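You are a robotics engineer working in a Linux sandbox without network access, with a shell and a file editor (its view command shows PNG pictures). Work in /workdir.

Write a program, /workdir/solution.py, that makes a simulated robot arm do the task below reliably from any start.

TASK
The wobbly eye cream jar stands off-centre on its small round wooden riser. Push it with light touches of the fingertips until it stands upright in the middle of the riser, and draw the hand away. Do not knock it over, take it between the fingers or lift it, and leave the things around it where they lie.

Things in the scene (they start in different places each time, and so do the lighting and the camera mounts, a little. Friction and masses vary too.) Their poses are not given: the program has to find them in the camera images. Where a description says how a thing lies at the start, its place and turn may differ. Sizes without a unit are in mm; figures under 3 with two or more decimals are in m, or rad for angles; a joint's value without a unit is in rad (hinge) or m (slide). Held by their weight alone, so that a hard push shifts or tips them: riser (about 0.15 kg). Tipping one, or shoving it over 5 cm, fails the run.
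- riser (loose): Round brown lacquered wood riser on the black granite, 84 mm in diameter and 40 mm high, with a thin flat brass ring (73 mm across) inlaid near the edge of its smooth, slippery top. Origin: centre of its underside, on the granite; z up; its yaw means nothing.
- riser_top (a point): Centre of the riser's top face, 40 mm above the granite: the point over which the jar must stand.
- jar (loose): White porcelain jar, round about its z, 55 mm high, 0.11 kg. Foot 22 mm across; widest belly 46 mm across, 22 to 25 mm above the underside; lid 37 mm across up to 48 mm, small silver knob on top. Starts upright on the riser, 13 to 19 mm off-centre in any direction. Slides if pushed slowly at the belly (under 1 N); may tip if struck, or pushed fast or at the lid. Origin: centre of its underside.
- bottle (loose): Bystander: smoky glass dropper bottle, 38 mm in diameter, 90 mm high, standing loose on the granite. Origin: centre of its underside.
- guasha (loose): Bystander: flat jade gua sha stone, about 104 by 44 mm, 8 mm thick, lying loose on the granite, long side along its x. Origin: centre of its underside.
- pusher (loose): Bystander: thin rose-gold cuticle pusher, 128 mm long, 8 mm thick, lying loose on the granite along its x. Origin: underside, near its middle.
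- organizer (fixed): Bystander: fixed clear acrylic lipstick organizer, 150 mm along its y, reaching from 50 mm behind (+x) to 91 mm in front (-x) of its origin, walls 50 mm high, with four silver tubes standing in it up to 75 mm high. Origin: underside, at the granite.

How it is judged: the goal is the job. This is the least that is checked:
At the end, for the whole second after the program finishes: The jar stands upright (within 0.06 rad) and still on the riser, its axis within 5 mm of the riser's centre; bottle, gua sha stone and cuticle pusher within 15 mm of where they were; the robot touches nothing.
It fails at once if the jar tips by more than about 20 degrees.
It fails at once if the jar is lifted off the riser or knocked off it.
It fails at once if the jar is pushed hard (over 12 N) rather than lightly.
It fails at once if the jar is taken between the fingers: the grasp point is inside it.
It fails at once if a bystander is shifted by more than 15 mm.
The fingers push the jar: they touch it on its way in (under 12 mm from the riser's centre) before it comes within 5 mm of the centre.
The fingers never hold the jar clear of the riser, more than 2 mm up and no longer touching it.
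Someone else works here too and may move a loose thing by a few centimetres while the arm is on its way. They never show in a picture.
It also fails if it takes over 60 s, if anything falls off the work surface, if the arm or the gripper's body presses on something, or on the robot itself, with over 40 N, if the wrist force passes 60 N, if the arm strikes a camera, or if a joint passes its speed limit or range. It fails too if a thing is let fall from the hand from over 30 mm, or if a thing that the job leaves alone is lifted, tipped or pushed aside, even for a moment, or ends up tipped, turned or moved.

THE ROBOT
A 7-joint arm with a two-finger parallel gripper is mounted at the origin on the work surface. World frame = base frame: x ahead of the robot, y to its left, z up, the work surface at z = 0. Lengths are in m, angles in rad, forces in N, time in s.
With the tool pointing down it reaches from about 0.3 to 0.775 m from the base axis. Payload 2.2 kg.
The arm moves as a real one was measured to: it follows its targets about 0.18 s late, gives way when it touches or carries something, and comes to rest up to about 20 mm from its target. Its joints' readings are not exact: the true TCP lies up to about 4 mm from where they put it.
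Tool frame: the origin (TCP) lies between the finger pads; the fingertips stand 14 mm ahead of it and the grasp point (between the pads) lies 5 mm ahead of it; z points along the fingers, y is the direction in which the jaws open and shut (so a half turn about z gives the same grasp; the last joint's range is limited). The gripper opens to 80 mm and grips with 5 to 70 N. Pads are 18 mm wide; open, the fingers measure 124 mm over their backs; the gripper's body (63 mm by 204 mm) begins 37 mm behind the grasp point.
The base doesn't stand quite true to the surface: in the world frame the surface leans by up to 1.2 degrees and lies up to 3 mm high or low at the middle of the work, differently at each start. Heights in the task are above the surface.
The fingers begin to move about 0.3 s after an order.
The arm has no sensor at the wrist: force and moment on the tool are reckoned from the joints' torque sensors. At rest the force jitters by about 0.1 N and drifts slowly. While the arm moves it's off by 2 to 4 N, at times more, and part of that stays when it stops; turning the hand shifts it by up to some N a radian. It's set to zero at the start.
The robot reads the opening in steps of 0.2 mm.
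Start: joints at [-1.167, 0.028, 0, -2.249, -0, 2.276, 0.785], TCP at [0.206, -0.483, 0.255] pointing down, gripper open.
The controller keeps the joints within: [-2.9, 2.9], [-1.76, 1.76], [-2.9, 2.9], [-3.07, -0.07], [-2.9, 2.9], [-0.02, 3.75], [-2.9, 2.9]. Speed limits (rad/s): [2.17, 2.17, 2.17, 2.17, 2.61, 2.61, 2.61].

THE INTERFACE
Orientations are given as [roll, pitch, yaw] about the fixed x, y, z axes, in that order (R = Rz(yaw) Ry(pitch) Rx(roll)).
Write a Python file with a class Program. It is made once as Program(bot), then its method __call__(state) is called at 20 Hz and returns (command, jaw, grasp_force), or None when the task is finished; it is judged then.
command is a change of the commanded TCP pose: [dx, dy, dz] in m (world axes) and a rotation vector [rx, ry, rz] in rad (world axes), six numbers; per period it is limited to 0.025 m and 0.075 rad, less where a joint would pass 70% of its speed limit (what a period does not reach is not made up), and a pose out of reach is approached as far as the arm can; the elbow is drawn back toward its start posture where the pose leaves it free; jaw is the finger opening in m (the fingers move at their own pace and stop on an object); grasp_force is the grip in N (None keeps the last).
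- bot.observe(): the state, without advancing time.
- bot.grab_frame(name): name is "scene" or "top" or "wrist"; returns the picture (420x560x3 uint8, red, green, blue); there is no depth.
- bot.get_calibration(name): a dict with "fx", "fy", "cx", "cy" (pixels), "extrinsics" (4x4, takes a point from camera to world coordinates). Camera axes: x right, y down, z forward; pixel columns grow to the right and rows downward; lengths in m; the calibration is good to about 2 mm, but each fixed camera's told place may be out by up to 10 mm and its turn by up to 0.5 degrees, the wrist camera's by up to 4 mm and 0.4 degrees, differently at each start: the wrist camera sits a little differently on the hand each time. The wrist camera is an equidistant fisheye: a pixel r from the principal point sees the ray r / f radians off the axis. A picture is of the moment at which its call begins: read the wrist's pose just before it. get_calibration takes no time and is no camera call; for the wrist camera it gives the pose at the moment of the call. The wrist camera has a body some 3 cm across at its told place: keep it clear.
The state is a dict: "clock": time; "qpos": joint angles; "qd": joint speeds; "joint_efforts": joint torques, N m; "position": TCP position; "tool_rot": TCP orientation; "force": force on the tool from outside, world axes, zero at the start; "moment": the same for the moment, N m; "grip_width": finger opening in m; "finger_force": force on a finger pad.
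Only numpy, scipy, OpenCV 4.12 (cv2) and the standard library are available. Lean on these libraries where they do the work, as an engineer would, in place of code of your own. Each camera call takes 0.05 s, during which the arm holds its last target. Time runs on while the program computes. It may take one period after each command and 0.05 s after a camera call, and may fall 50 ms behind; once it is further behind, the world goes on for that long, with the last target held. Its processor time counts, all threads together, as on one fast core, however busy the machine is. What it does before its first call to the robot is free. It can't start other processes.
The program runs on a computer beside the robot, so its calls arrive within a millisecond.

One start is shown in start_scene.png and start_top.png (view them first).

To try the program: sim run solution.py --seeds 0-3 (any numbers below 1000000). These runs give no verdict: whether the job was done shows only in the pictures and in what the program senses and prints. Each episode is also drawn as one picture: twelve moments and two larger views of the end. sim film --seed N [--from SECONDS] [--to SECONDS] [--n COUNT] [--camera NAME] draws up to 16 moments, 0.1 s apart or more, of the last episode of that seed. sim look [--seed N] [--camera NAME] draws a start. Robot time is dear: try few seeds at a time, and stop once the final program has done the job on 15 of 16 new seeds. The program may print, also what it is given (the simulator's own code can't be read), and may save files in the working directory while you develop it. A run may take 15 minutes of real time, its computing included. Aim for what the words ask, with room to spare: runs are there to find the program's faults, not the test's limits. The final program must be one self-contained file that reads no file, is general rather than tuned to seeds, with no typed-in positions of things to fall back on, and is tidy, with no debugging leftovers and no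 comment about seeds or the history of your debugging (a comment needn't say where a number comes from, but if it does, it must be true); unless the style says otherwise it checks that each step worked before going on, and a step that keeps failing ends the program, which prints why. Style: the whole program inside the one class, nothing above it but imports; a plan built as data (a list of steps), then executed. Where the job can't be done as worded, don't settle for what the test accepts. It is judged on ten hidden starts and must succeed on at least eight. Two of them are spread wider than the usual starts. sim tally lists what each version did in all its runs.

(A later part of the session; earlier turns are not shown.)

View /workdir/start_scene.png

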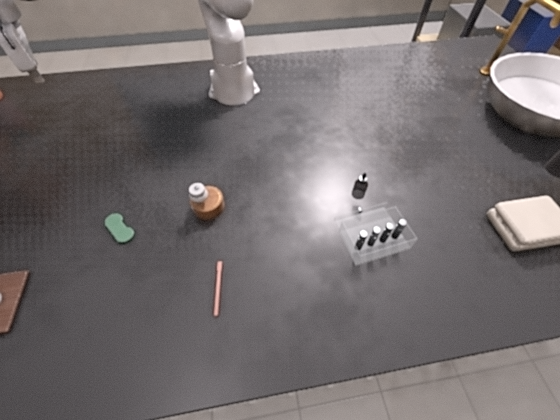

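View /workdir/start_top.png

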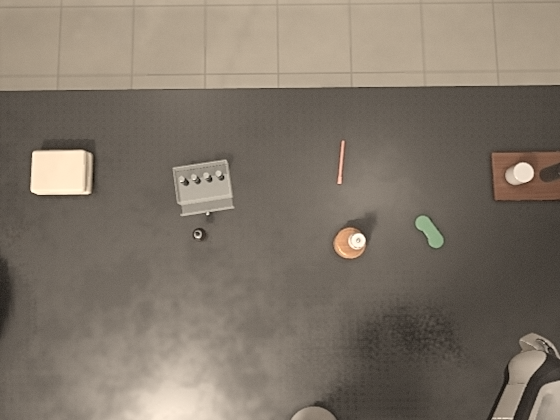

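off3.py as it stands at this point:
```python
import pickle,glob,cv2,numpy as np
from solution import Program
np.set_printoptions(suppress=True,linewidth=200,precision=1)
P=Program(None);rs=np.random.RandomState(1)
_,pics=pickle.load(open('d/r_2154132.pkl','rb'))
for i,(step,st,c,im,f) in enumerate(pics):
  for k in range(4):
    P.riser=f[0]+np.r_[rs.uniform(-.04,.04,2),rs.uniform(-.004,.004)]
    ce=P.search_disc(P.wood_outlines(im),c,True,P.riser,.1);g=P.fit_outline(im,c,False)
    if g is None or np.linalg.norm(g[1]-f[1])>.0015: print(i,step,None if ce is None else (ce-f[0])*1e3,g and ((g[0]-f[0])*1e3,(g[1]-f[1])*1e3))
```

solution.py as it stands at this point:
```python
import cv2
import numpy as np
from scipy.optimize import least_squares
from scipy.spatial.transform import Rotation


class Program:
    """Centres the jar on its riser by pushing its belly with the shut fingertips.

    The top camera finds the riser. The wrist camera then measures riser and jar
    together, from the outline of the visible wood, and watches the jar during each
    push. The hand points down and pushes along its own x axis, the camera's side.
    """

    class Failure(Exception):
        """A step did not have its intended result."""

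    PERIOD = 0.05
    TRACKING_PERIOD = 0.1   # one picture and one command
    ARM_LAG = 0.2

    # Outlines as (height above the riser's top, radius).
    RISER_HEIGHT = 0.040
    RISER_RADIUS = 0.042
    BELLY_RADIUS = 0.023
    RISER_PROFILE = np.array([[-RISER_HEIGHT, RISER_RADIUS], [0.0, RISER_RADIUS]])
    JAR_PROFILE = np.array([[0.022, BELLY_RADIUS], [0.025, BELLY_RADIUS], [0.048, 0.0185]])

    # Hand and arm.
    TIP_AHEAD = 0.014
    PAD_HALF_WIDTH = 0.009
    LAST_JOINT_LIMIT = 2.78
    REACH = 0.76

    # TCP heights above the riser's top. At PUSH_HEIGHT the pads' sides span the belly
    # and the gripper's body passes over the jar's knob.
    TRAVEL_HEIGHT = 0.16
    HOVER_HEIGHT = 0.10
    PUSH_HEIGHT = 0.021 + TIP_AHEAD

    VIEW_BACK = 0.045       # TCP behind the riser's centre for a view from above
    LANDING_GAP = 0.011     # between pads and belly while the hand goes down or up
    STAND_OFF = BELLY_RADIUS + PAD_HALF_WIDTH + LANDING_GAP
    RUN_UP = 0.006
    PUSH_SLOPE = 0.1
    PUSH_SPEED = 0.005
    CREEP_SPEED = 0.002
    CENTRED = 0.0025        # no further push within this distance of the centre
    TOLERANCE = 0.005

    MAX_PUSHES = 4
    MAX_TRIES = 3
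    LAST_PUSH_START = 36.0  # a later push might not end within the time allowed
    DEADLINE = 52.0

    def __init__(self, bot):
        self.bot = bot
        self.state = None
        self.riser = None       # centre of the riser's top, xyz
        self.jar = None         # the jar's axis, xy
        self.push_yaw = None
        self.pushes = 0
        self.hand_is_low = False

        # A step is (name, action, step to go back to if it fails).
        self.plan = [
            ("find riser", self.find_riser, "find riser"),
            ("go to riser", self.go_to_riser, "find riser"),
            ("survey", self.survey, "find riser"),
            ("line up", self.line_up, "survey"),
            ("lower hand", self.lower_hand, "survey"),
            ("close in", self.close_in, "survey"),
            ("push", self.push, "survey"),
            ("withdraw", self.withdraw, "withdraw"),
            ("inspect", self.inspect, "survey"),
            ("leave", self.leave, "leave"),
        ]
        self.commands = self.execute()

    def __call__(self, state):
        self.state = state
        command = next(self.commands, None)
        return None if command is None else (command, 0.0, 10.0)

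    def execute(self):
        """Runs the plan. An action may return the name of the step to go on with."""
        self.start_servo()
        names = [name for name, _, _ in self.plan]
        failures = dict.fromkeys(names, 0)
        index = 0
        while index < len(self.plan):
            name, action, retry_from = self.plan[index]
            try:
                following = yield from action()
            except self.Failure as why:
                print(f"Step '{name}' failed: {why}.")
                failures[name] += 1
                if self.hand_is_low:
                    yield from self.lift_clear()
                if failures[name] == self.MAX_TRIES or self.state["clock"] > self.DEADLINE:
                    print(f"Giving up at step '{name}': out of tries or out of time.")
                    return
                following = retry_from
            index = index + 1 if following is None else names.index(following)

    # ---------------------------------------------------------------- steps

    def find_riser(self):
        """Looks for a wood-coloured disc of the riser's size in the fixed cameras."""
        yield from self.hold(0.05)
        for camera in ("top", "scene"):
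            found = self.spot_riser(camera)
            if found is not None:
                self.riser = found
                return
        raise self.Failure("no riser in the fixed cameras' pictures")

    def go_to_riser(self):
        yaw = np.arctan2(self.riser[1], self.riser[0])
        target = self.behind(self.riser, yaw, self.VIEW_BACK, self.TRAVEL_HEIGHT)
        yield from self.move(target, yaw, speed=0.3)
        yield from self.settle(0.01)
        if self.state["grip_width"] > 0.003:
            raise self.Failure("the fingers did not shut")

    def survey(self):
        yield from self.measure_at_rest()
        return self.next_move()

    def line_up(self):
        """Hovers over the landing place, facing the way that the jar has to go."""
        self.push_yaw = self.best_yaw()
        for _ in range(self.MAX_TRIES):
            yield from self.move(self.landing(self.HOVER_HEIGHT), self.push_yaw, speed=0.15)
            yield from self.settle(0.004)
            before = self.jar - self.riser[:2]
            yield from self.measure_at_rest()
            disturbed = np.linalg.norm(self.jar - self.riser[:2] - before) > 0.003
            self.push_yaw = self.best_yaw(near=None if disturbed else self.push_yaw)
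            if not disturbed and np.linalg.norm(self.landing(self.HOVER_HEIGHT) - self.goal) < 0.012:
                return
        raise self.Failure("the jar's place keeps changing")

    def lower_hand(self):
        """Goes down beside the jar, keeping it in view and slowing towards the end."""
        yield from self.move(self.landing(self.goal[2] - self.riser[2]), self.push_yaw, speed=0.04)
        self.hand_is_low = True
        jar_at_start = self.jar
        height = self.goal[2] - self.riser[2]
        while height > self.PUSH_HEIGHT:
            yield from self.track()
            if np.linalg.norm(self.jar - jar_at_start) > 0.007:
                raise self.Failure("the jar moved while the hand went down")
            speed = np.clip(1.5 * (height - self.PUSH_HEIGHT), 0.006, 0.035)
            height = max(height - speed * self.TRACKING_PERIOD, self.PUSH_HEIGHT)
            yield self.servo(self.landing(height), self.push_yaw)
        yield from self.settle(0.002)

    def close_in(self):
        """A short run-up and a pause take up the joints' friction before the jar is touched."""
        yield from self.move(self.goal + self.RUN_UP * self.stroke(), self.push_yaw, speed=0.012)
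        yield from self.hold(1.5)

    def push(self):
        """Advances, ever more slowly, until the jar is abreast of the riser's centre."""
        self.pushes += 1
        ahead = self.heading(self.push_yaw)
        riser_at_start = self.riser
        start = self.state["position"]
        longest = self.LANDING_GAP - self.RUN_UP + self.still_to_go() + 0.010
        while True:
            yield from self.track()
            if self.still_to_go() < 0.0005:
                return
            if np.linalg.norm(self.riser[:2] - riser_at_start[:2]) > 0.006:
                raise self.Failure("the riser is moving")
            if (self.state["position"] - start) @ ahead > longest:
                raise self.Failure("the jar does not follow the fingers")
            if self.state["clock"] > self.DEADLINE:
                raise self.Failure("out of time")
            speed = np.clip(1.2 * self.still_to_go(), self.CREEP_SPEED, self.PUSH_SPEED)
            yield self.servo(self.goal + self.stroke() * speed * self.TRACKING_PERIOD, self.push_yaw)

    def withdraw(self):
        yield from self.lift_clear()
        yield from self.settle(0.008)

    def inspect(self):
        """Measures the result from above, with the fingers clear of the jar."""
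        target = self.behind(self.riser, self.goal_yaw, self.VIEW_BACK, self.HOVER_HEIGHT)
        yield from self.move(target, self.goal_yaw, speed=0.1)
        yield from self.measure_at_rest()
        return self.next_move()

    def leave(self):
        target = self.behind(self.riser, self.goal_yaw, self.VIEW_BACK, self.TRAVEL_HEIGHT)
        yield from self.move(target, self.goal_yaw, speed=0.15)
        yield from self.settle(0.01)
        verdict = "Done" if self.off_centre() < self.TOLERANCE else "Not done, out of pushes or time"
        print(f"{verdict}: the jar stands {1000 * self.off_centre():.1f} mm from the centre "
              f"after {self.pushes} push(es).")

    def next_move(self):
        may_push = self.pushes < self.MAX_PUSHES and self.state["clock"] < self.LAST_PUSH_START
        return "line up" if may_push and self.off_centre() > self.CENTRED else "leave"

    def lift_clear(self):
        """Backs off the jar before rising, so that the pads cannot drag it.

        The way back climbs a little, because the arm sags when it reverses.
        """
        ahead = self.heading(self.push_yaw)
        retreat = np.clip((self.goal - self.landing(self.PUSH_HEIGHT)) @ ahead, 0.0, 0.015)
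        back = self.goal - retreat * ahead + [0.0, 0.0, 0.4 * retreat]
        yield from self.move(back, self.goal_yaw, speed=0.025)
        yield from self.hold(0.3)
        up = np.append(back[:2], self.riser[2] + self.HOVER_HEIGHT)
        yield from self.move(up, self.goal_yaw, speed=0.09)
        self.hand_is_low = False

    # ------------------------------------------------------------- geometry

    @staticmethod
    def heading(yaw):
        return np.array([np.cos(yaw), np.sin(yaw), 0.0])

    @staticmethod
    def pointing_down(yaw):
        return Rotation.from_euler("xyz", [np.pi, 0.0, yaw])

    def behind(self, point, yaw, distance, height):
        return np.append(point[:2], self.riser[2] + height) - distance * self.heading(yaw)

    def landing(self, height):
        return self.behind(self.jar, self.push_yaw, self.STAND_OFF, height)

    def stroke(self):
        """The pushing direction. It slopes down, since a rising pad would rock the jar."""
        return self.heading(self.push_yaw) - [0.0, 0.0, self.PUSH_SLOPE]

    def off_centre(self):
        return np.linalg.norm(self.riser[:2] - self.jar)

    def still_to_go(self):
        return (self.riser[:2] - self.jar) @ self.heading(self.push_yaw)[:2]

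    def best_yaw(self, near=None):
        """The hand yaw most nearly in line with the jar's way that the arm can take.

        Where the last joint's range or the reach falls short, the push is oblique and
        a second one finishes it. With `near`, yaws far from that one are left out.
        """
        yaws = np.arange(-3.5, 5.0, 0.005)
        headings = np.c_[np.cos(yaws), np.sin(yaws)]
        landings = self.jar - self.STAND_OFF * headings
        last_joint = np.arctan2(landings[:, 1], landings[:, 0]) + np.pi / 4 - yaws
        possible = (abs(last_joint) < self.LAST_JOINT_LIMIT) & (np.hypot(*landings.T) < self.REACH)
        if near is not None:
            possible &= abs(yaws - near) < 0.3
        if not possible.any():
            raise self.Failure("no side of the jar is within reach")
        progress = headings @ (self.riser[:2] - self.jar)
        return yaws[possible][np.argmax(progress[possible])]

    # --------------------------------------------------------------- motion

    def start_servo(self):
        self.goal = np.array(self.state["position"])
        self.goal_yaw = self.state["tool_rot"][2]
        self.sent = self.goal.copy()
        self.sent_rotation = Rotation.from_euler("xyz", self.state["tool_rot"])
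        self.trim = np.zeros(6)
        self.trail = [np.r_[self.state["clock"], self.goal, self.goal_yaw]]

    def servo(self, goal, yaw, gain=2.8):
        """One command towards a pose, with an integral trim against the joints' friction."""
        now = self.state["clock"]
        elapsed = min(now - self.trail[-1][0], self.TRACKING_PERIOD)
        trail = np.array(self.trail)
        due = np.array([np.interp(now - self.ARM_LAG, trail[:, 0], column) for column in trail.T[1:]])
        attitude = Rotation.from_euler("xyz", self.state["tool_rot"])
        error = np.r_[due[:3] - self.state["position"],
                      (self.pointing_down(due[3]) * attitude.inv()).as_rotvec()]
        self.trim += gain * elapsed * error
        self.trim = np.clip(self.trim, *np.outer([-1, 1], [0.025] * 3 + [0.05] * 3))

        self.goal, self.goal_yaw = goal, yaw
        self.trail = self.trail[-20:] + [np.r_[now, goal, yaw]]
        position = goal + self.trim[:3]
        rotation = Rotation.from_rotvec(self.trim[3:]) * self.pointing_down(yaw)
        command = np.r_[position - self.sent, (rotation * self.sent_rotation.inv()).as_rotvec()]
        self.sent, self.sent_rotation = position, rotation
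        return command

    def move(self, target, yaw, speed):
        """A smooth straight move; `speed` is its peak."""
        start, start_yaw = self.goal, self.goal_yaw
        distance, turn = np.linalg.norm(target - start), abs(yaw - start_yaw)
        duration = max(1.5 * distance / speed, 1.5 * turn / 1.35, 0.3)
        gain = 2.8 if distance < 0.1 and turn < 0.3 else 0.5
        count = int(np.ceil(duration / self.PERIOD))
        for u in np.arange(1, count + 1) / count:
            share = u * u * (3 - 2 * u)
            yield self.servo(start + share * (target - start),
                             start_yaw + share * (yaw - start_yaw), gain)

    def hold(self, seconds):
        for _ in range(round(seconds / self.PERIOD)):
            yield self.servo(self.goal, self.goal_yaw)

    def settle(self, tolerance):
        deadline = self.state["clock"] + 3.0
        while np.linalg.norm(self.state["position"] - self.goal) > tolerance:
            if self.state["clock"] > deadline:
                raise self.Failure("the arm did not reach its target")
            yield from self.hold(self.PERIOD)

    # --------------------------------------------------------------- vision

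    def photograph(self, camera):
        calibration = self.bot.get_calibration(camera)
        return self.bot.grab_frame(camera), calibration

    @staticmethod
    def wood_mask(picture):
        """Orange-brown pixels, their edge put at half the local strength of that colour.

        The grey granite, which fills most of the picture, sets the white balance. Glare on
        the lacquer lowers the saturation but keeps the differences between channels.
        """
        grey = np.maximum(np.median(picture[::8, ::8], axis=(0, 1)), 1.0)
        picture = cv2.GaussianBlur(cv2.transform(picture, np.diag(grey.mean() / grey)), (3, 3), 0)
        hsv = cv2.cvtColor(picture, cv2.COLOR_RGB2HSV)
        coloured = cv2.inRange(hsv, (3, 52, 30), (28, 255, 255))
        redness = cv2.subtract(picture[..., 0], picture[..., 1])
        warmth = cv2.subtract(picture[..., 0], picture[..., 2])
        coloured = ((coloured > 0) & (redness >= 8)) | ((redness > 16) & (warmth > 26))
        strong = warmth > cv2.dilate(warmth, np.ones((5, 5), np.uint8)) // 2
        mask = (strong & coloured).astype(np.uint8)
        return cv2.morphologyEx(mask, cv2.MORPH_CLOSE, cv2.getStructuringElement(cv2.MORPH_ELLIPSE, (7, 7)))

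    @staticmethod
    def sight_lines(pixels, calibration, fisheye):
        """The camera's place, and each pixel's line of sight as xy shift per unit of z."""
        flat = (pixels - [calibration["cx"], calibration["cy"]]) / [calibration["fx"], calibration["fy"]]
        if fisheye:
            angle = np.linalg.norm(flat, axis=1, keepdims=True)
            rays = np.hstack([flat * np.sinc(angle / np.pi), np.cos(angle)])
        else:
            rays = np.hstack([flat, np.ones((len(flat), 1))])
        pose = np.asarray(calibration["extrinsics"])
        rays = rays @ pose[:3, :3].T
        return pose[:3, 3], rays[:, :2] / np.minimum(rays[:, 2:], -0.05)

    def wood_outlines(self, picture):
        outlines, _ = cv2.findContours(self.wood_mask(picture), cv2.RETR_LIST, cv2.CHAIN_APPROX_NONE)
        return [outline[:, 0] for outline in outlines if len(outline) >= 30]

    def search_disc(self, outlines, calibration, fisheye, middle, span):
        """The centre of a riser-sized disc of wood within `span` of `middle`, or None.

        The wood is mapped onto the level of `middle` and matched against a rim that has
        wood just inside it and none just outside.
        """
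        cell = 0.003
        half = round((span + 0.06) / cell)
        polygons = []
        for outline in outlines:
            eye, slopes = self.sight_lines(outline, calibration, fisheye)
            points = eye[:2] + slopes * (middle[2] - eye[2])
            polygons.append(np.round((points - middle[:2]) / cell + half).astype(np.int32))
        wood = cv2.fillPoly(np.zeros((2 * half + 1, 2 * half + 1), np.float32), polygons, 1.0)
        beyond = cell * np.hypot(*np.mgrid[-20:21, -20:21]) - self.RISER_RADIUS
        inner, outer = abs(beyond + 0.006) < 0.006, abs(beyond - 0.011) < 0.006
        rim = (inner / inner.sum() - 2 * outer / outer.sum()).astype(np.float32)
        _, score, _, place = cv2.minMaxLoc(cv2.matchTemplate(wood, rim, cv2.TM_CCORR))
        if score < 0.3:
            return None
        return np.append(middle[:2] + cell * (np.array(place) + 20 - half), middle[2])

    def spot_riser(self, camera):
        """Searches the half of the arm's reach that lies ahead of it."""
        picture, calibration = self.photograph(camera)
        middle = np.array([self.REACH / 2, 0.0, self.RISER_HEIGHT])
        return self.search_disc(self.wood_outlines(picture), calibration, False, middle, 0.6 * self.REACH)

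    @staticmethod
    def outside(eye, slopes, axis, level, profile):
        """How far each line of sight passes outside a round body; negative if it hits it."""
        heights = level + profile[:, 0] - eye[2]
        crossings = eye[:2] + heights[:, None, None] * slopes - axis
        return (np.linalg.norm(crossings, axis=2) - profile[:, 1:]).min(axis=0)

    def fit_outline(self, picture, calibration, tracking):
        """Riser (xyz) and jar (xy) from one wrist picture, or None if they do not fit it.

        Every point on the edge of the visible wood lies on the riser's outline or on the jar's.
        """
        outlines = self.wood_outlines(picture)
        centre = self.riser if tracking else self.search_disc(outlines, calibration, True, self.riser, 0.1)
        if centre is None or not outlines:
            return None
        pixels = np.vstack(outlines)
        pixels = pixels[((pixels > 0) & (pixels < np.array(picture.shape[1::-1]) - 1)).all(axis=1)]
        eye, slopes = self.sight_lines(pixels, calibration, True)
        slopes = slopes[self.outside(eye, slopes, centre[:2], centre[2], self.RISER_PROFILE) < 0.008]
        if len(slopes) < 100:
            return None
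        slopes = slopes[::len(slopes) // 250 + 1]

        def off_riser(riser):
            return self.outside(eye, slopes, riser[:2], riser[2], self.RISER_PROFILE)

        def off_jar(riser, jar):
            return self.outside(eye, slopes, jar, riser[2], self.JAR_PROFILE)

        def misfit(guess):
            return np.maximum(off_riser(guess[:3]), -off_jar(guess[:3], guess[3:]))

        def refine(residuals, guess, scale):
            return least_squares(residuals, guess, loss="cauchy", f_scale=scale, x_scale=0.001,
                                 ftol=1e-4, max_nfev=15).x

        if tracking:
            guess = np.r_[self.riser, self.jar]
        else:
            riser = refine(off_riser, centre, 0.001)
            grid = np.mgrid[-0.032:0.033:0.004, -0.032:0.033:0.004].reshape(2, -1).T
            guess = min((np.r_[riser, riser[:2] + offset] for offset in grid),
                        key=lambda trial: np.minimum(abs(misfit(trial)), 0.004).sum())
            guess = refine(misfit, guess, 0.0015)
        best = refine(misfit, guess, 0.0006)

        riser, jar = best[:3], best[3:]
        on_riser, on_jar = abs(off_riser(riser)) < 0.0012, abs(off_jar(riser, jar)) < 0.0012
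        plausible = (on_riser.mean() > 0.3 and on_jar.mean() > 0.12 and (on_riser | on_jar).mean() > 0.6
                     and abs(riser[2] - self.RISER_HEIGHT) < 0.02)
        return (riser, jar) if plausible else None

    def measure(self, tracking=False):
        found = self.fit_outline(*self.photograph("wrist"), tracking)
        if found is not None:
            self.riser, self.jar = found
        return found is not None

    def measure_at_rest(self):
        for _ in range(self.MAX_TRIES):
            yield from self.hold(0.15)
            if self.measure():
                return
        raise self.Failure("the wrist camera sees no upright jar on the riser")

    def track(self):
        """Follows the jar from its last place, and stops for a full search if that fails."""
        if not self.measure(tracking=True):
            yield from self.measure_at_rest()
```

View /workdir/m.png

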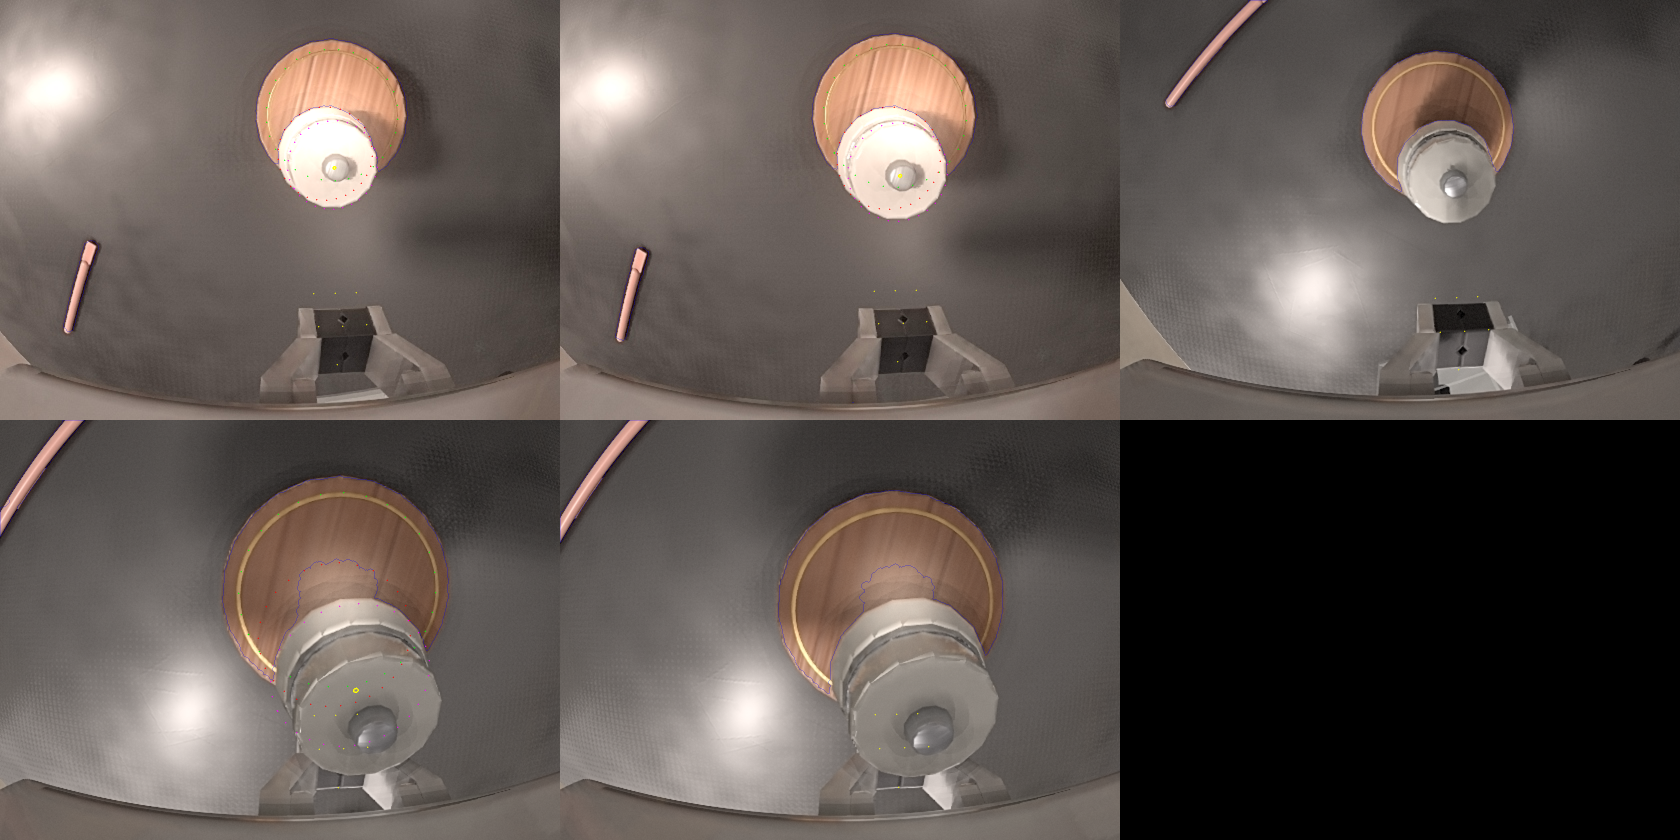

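```bash
cd /workdir; cat > off3.py <<'E'
import pickle,glob,cv2,numpy as np,time
from solution import Program
np.set_printoptions(suppress=True,linewidth=200,precision=1)
P=Program(None);rs=np.random.RandomState(1);n=0;T=0
for fn in ['d/s13.pkl']+[f for f in sorted(glob.glob('d/r_*')) if '2153510' not in f]:
 _,pics=pickle.load(open(fn,'rb'))
 for i,(step,st,c,im,f) in enumerate(pics):
  if not(i<7 or step=='inspect' or i%20==0):continue
  if im.ndim<3: im=cv2.imdecode(im,1)
  for k in range(20):
    P.riser=f[0]+np.r_[rs.uniform(-.04,.04,2),rs.uniform(-.006,.006)];n+=1
    ce=P.search_disc(P.wood_outlines(im),c,True,P.riser,.1);t=time.time();g=P.fit_outline(im,c,False);T+=time.time()-t
    if g is None or np.linalg.norm(g[1]-f[1])>.002: print(fn,i,step,None if ce is None else (ce-f[0])*1e3,g and ((g[0]-f[0])*1e3,(g[1]-f[1])*1e3))
print(n,T/n)
E
python3 off3.py; python3 - <<'E'
s=open('solution.py').read()
s=s.replace('''            return least_squares(residuals, guess, loss="cauchy", f_scale=scale, x_scale=0.001,
                                 ftol=1e-4, max_nfev=15).x
''','''            """Solves for the change, so that the solver begins with millimetre steps."""
            return guess + least_squares(lambda change: residuals(guess + change), 0 * guess,
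                                         loss="cauchy", f_scale=scale, x_scale=0.001, ftol=1e-4, max_nfev=15).x
''')
open('solution.py','w').write(s)
E
echo after; python3 off3.py
```

```text
d/r_2156907.pkl 95 inspect [-0.3  2.3 -4.1] None
1900 0.04686783539621454
after
1900 0.04684132124248304
```

```bash
cd /workdir; sed -i 's/Searches the half of the arm.s reach that lies ahead of it\./Searches the work surface ahead of the arm, as far as it reaches./; s/LAST_PUSH_START = 36.0/LAST_PUSH_START = 38.0/; s/DEADLINE = 52.0/DEADLINE = 53.0/' solution.py; sim run solution.py --seeds 1000-1005
```

```text
seed 1000: ran (19.75 s)
  peaks (forces smoothed over 0.04 s; joint_speed as a share of its limit): {'wrist_N': 1.05, 'joint_speed': 0.56}
  printed:
    Done: the jar stands 0.4 mm from the centre after 1 push(es).
seed 1001: ran (19.35 s)
  peaks (forces smoothed over 0.04 s; joint_speed as a share of its limit): {'wrist_N': 1.19, 'joint_speed': 0.5}
  printed:
    Done: the jar stands 0.7 mm from the centre after 1 push(es).
seed 1002: ran (20.7 s)
  peaks (forces smoothed over 0.04 s; joint_speed as a share of its limit): {'wrist_N': 1.05, 'joint_speed': 0.51}
  printed:
    Done: the jar stands 1.4 mm from the centre after 1 push(es).
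seed 1003: ran (21.25 s)
  peaks (forces smoothed over 0.04 s; joint_speed as a share of its limit): {'wrist_N': 1.14, 'joint_speed': 0.51}
  printed:
    Done: the jar stands 0.6 mm from the centre after 1 push(es).
seed 1004: ran (21.7 s)
  peaks (forces smoothed over 0.04 s; joint_speed as a share of its limit): {'wrist_N': 0.99, 'joint_speed': 0.52}
  printed:
    Done: the jar stands 0.8 mm from the centre after 1 push(es).
seed 1005: ran (35.9 s)
  peaks (forces smoothed over 0.04 s; joint_speed as a share of its limit): {'wrist_N': 1.09, 'joint_speed': 0.51}
  printed:
    Done: the jar stands 0.1 mm from the centre after 2 push(es).
seed 1000 drawn, picture: /workdir/pics/film_15_1000.png
seed 1001 drawn, picture: /workdir/pics/film_15_1001.png
seed 1002 drawn, picture: /workdir/pics/film_15_1002.png
seed 1003 drawn, picture: /workdir/pics/film_15_1003.png
seed 1004 drawn, picture: /workdir/pics/film_15_1004.png
seed 1005 drawn, picture: /workdir/pics/film_15_1005.png
6 run
```

```bash
cd /workdir; cat > mont.py <<'E'
import cv2,glob,sys,numpy as np
O=[]
for s in sys.argv[1:]:
    im=cv2.imread(sorted(glob.glob(f'pics/film_*_{s}.png'))[-1])
    a=im[:225,:300];b=im[450:675,900:1200];w=im[675:1125,75:525]
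    O.append(np.hstack([np.vstack([a,b]),w]))
while len(O)%2:O.append(O[0]*0)
cv2.imwrite('m.png',np.vstack([np.hstack(O[k:k+2]) for k in range(0,len(O),2)]))
E
python3 mont.py 1000 1001 1002 1003 1004 1005
```

View /workdir/m.png

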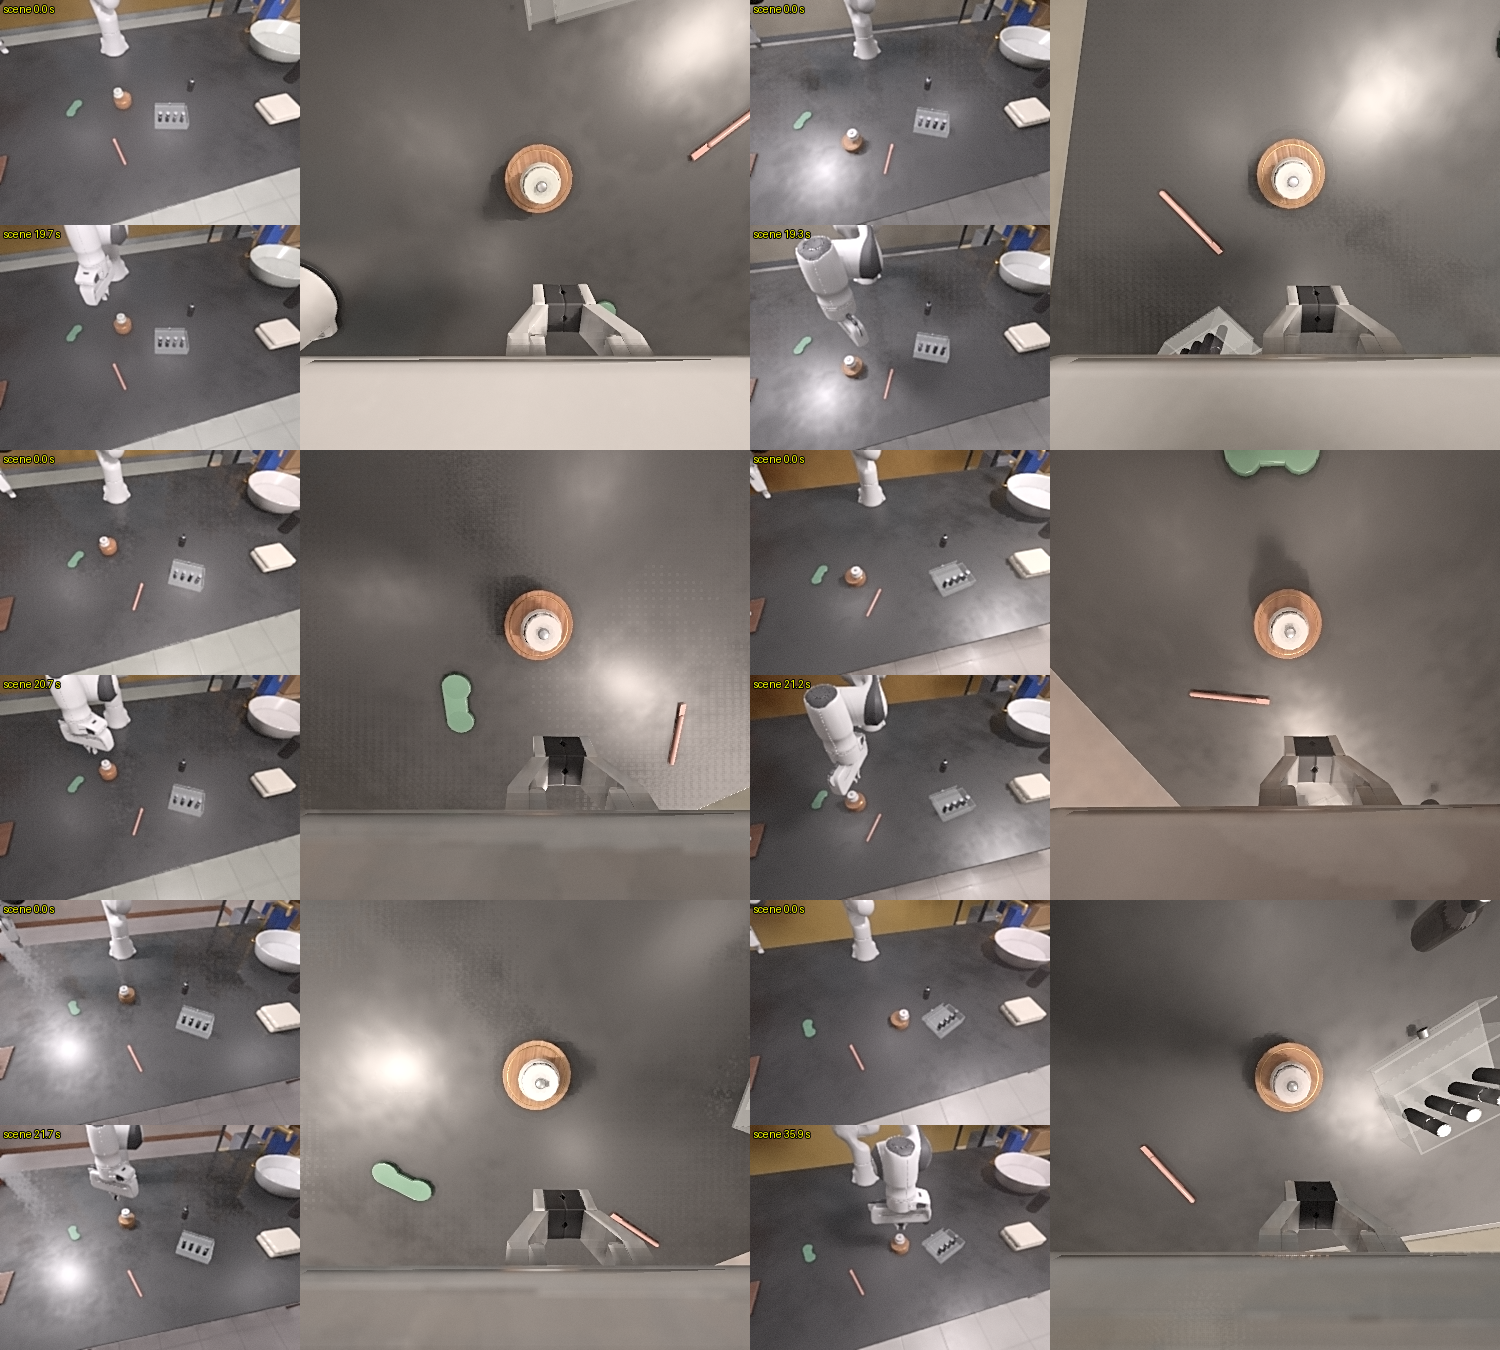

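```bash
cd /workdir; sim run solution.py --seeds 1006-1010 | grep -v drawn; sim run solution.py --seeds 1011-1015 | grep -v drawn; python3 mont.py 1006 1007 1008 1009 1010 1011; cp m.png p.png; python3 mont.py 1012 1013 1014 1015
```

View /workdir/p.png

View /workdir/m.png

```text
seed 1006: ran (19.95 s)
  peaks (forces smoothed over 0.04 s; joint_speed as a share of its limit): {'wrist_N': 1.03, 'joint_speed': 0.53}
  printed:
    Done: the jar stands 0.3 mm from the centre after 1 push(es).
seed 1007: ran (19.3 s)
  peaks (forces smoothed over 0.04 s; joint_speed as a share of its limit): {'wrist_N': 1.06, 'joint_speed': 0.52}
  printed:
    Done: the jar stands 1.3 mm from the centre after 1 push(es).
seed 1008: ran (20.3 s)
  peaks (forces smoothed over 0.04 s; joint_speed as a share of its limit): {'wrist_N': 1.06, 'joint_speed': 0.25}
  printed:
    Done: the jar stands 0.4 mm from the centre after 1 push(es).
seed 1009: ran (21.1 s)
  peaks (forces smoothed over 0.04 s; joint_speed as a share of its limit): {'wrist_N': 1.12, 'joint_speed': 0.52}
  printed:
    Done: the jar stands 0.8 mm from the centre after 1 push(es).
seed 1010: ran (20.4 s)
  peaks (forces smoothed over 0.04 s; joint_speed as a share of its limit): {'wrist_N': 1.08, 'joint_speed': 0.21}
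  printed:
    Done: the jar stands 1.8 mm from the centre after 1 push(es).
5 run
seed 1011: ran (19.9 s)
  peaks (forces smoothed over 0.04 s; joint_speed as a share of its limit): {'wrist_N': 1.09, 'joint_speed': 0.4}
  printed:
    Done: the jar stands 0.6 mm from the centre after 1 push(es).
seed 1012: ran (21.0 s)
  peaks (forces smoothed over 0.04 s; joint_speed as a share of its limit): {'wrist_N': 1.0, 'joint_speed': 0.59}
  printed:
    Done: the jar stands 0.4 mm from the centre after 1 push(es).
seed 1013: ran (21.85 s)
  peaks (forces smoothed over 0.04 s; joint_speed as a share of its limit): {'wrist_N': 1.12, 'joint_speed': 0.51}
  printed:
    Done: the jar stands 0.3 mm from the centre after 1 push(es).
seed 1014: ran (20.75 s)
  peaks (forces smoothed over 0.04 s; joint_speed as a share of its limit): {'wrist_N': 1.01, 'joint_speed': 0.27}
  printed:
    Done: the jar stands 1.4 mm from the centre after 1 push(es).
seed 1015: ran (19.6 s)
  peaks (forces smoothed over 0.04 s; joint_speed as a share of its limit): {'wrist_N': 1.1, 'joint_speed': 0.23}
  printed:
    Done: the jar stands 1.9 mm from the centre after 1 push(es).
5 run
```

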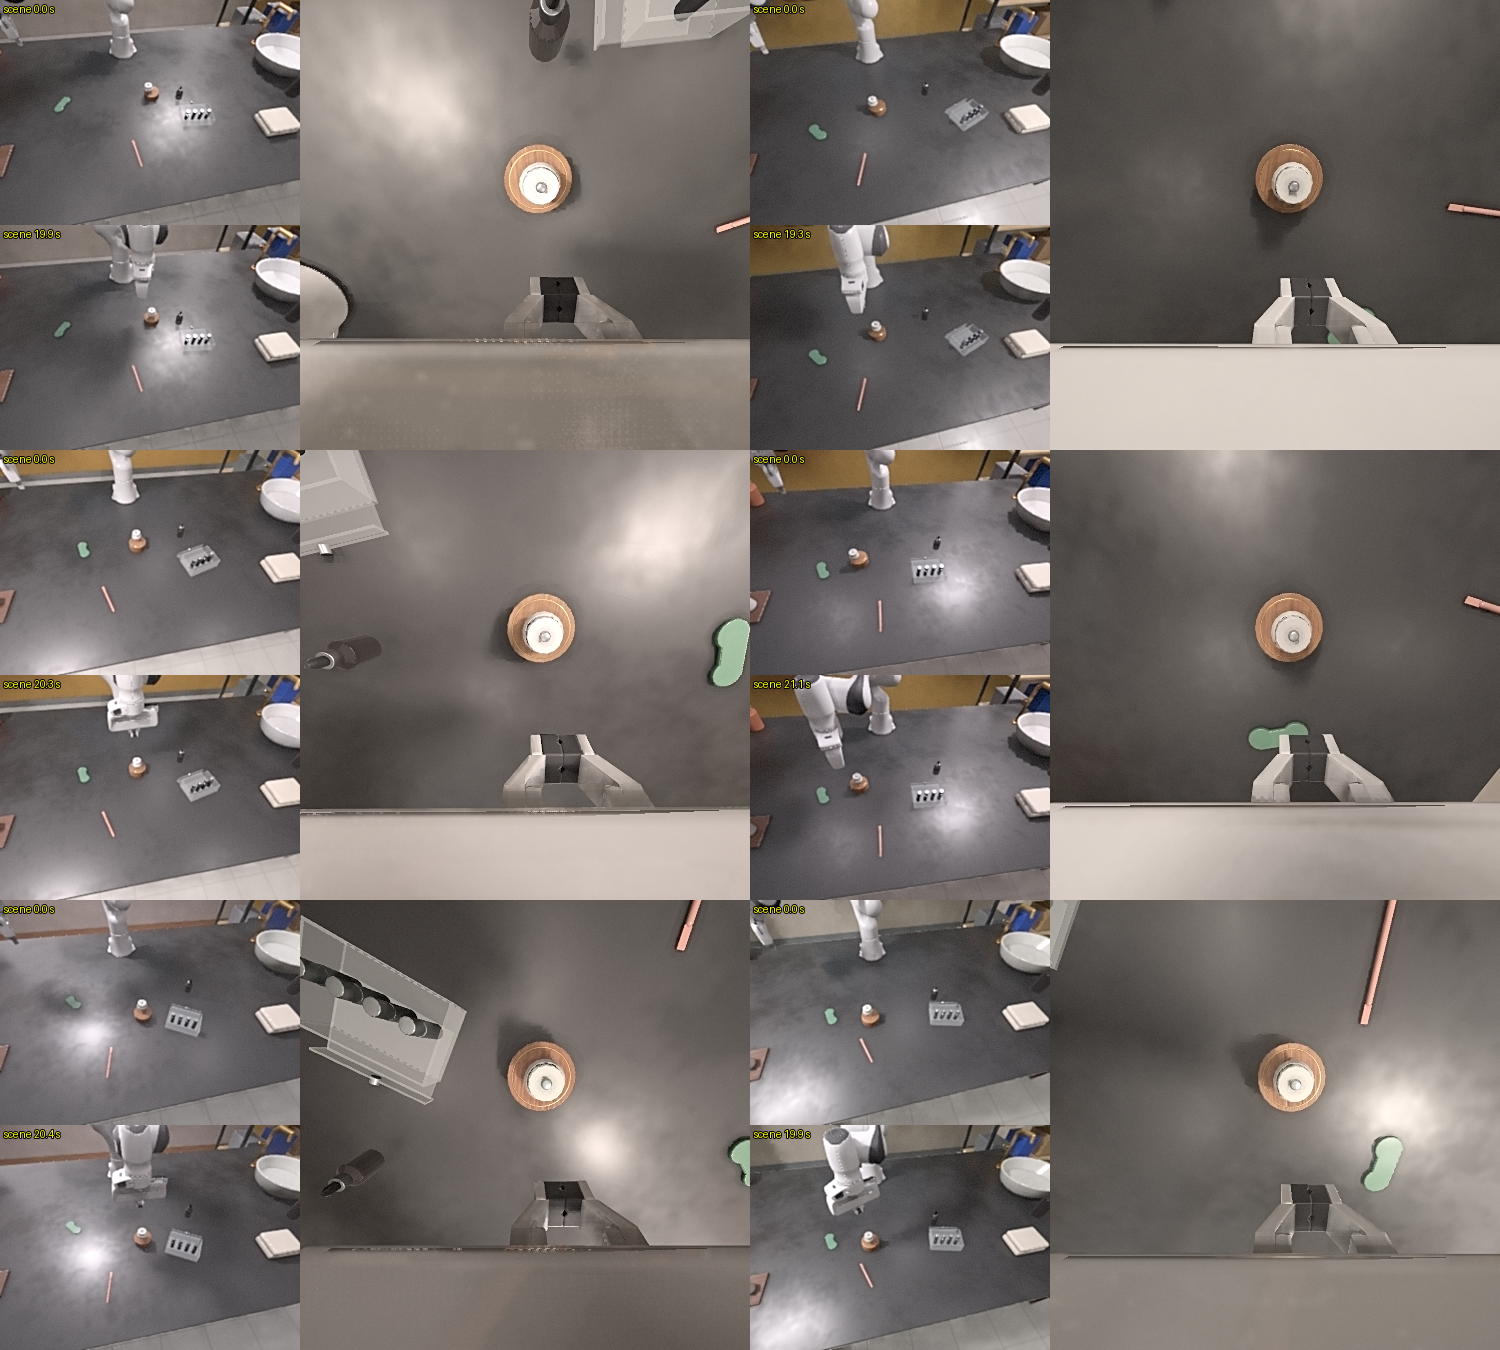

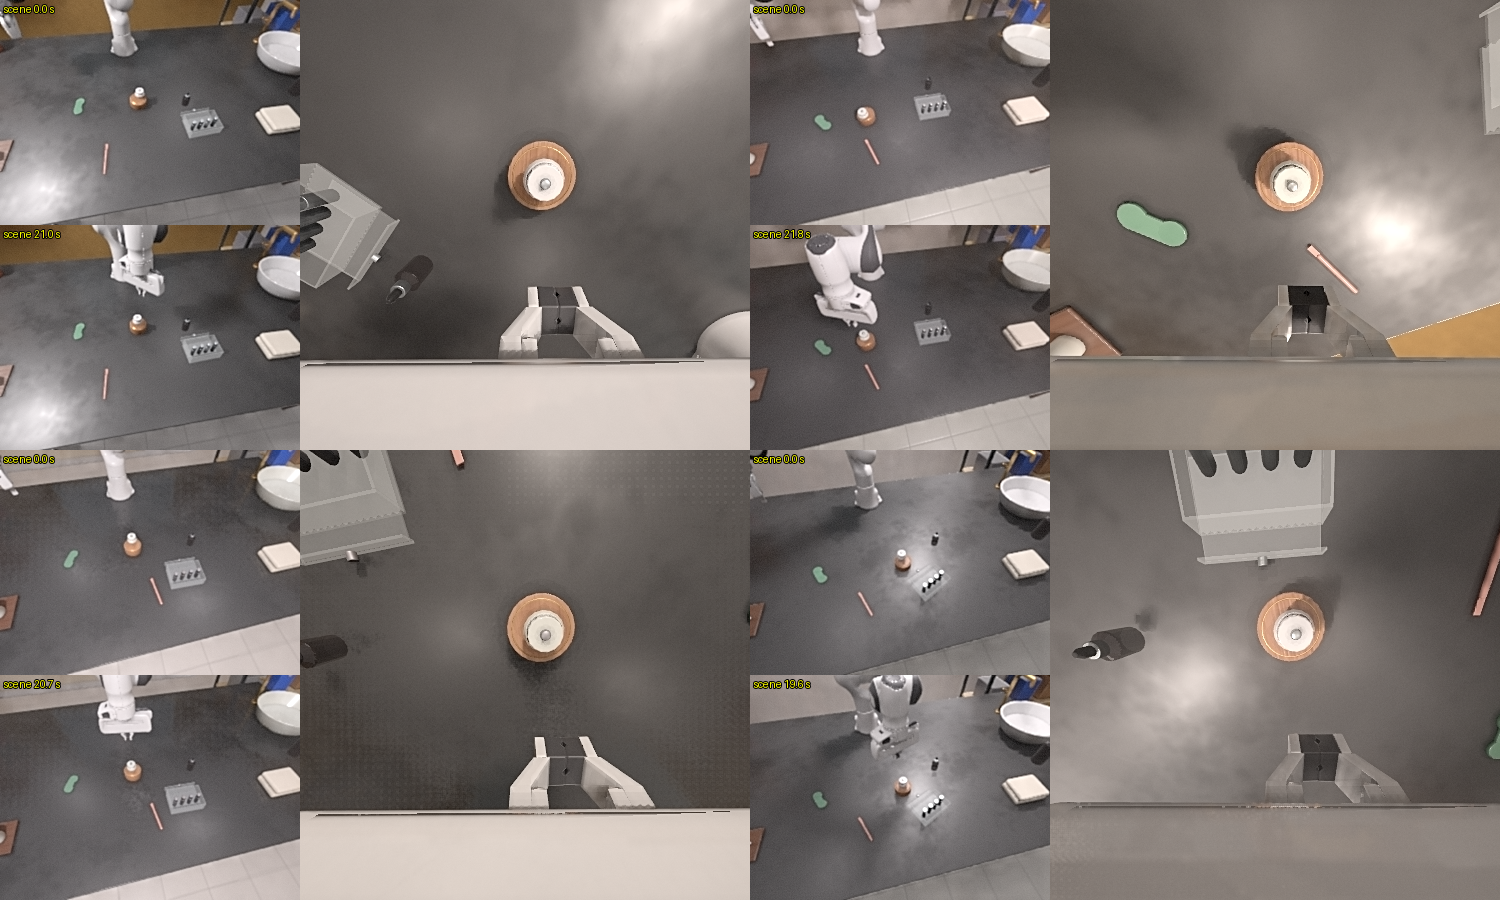

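```bash
cd /workdir; sim tally; rm -rf d L dev.py ex1.py v1.py v2.py off*.py an.py col.py pick.py mont.py tail.txt o.txt m.png p.png __pycache__; ls; grep -n -i -E "seed|debug|open\(" solution.py
```

```text
version 1, ex1.py: 1 runs, on seeds 2; peak wrist force 1 N, highest fall 0 mm, largest shift of a thing to be left alone 0 mm
version 2, dev.py: 2 runs, on seeds 1-2; peak wrist force 1 N, highest fall 0 mm, largest shift of a thing to be left alone 0 mm
version 3, dev.py: 3 runs, on seeds 13,22,37; peak wrist force 1 N, highest fall 0 mm, largest shift of a thing to be left alone 0 mm
version 4, dev.py: 3 runs, on seeds 13,20,38; peak wrist force 1 N, highest fall 0 mm, largest shift of a thing to be left alone 0 mm
version 5, solution.py as it stands: 16 runs, on seeds 1000-1015; peak wrist force 1 N, highest fall 0 mm, largest shift of a thing to be left alone 0 mm
pics
solution.py
start_scene.png
start_top.png
```

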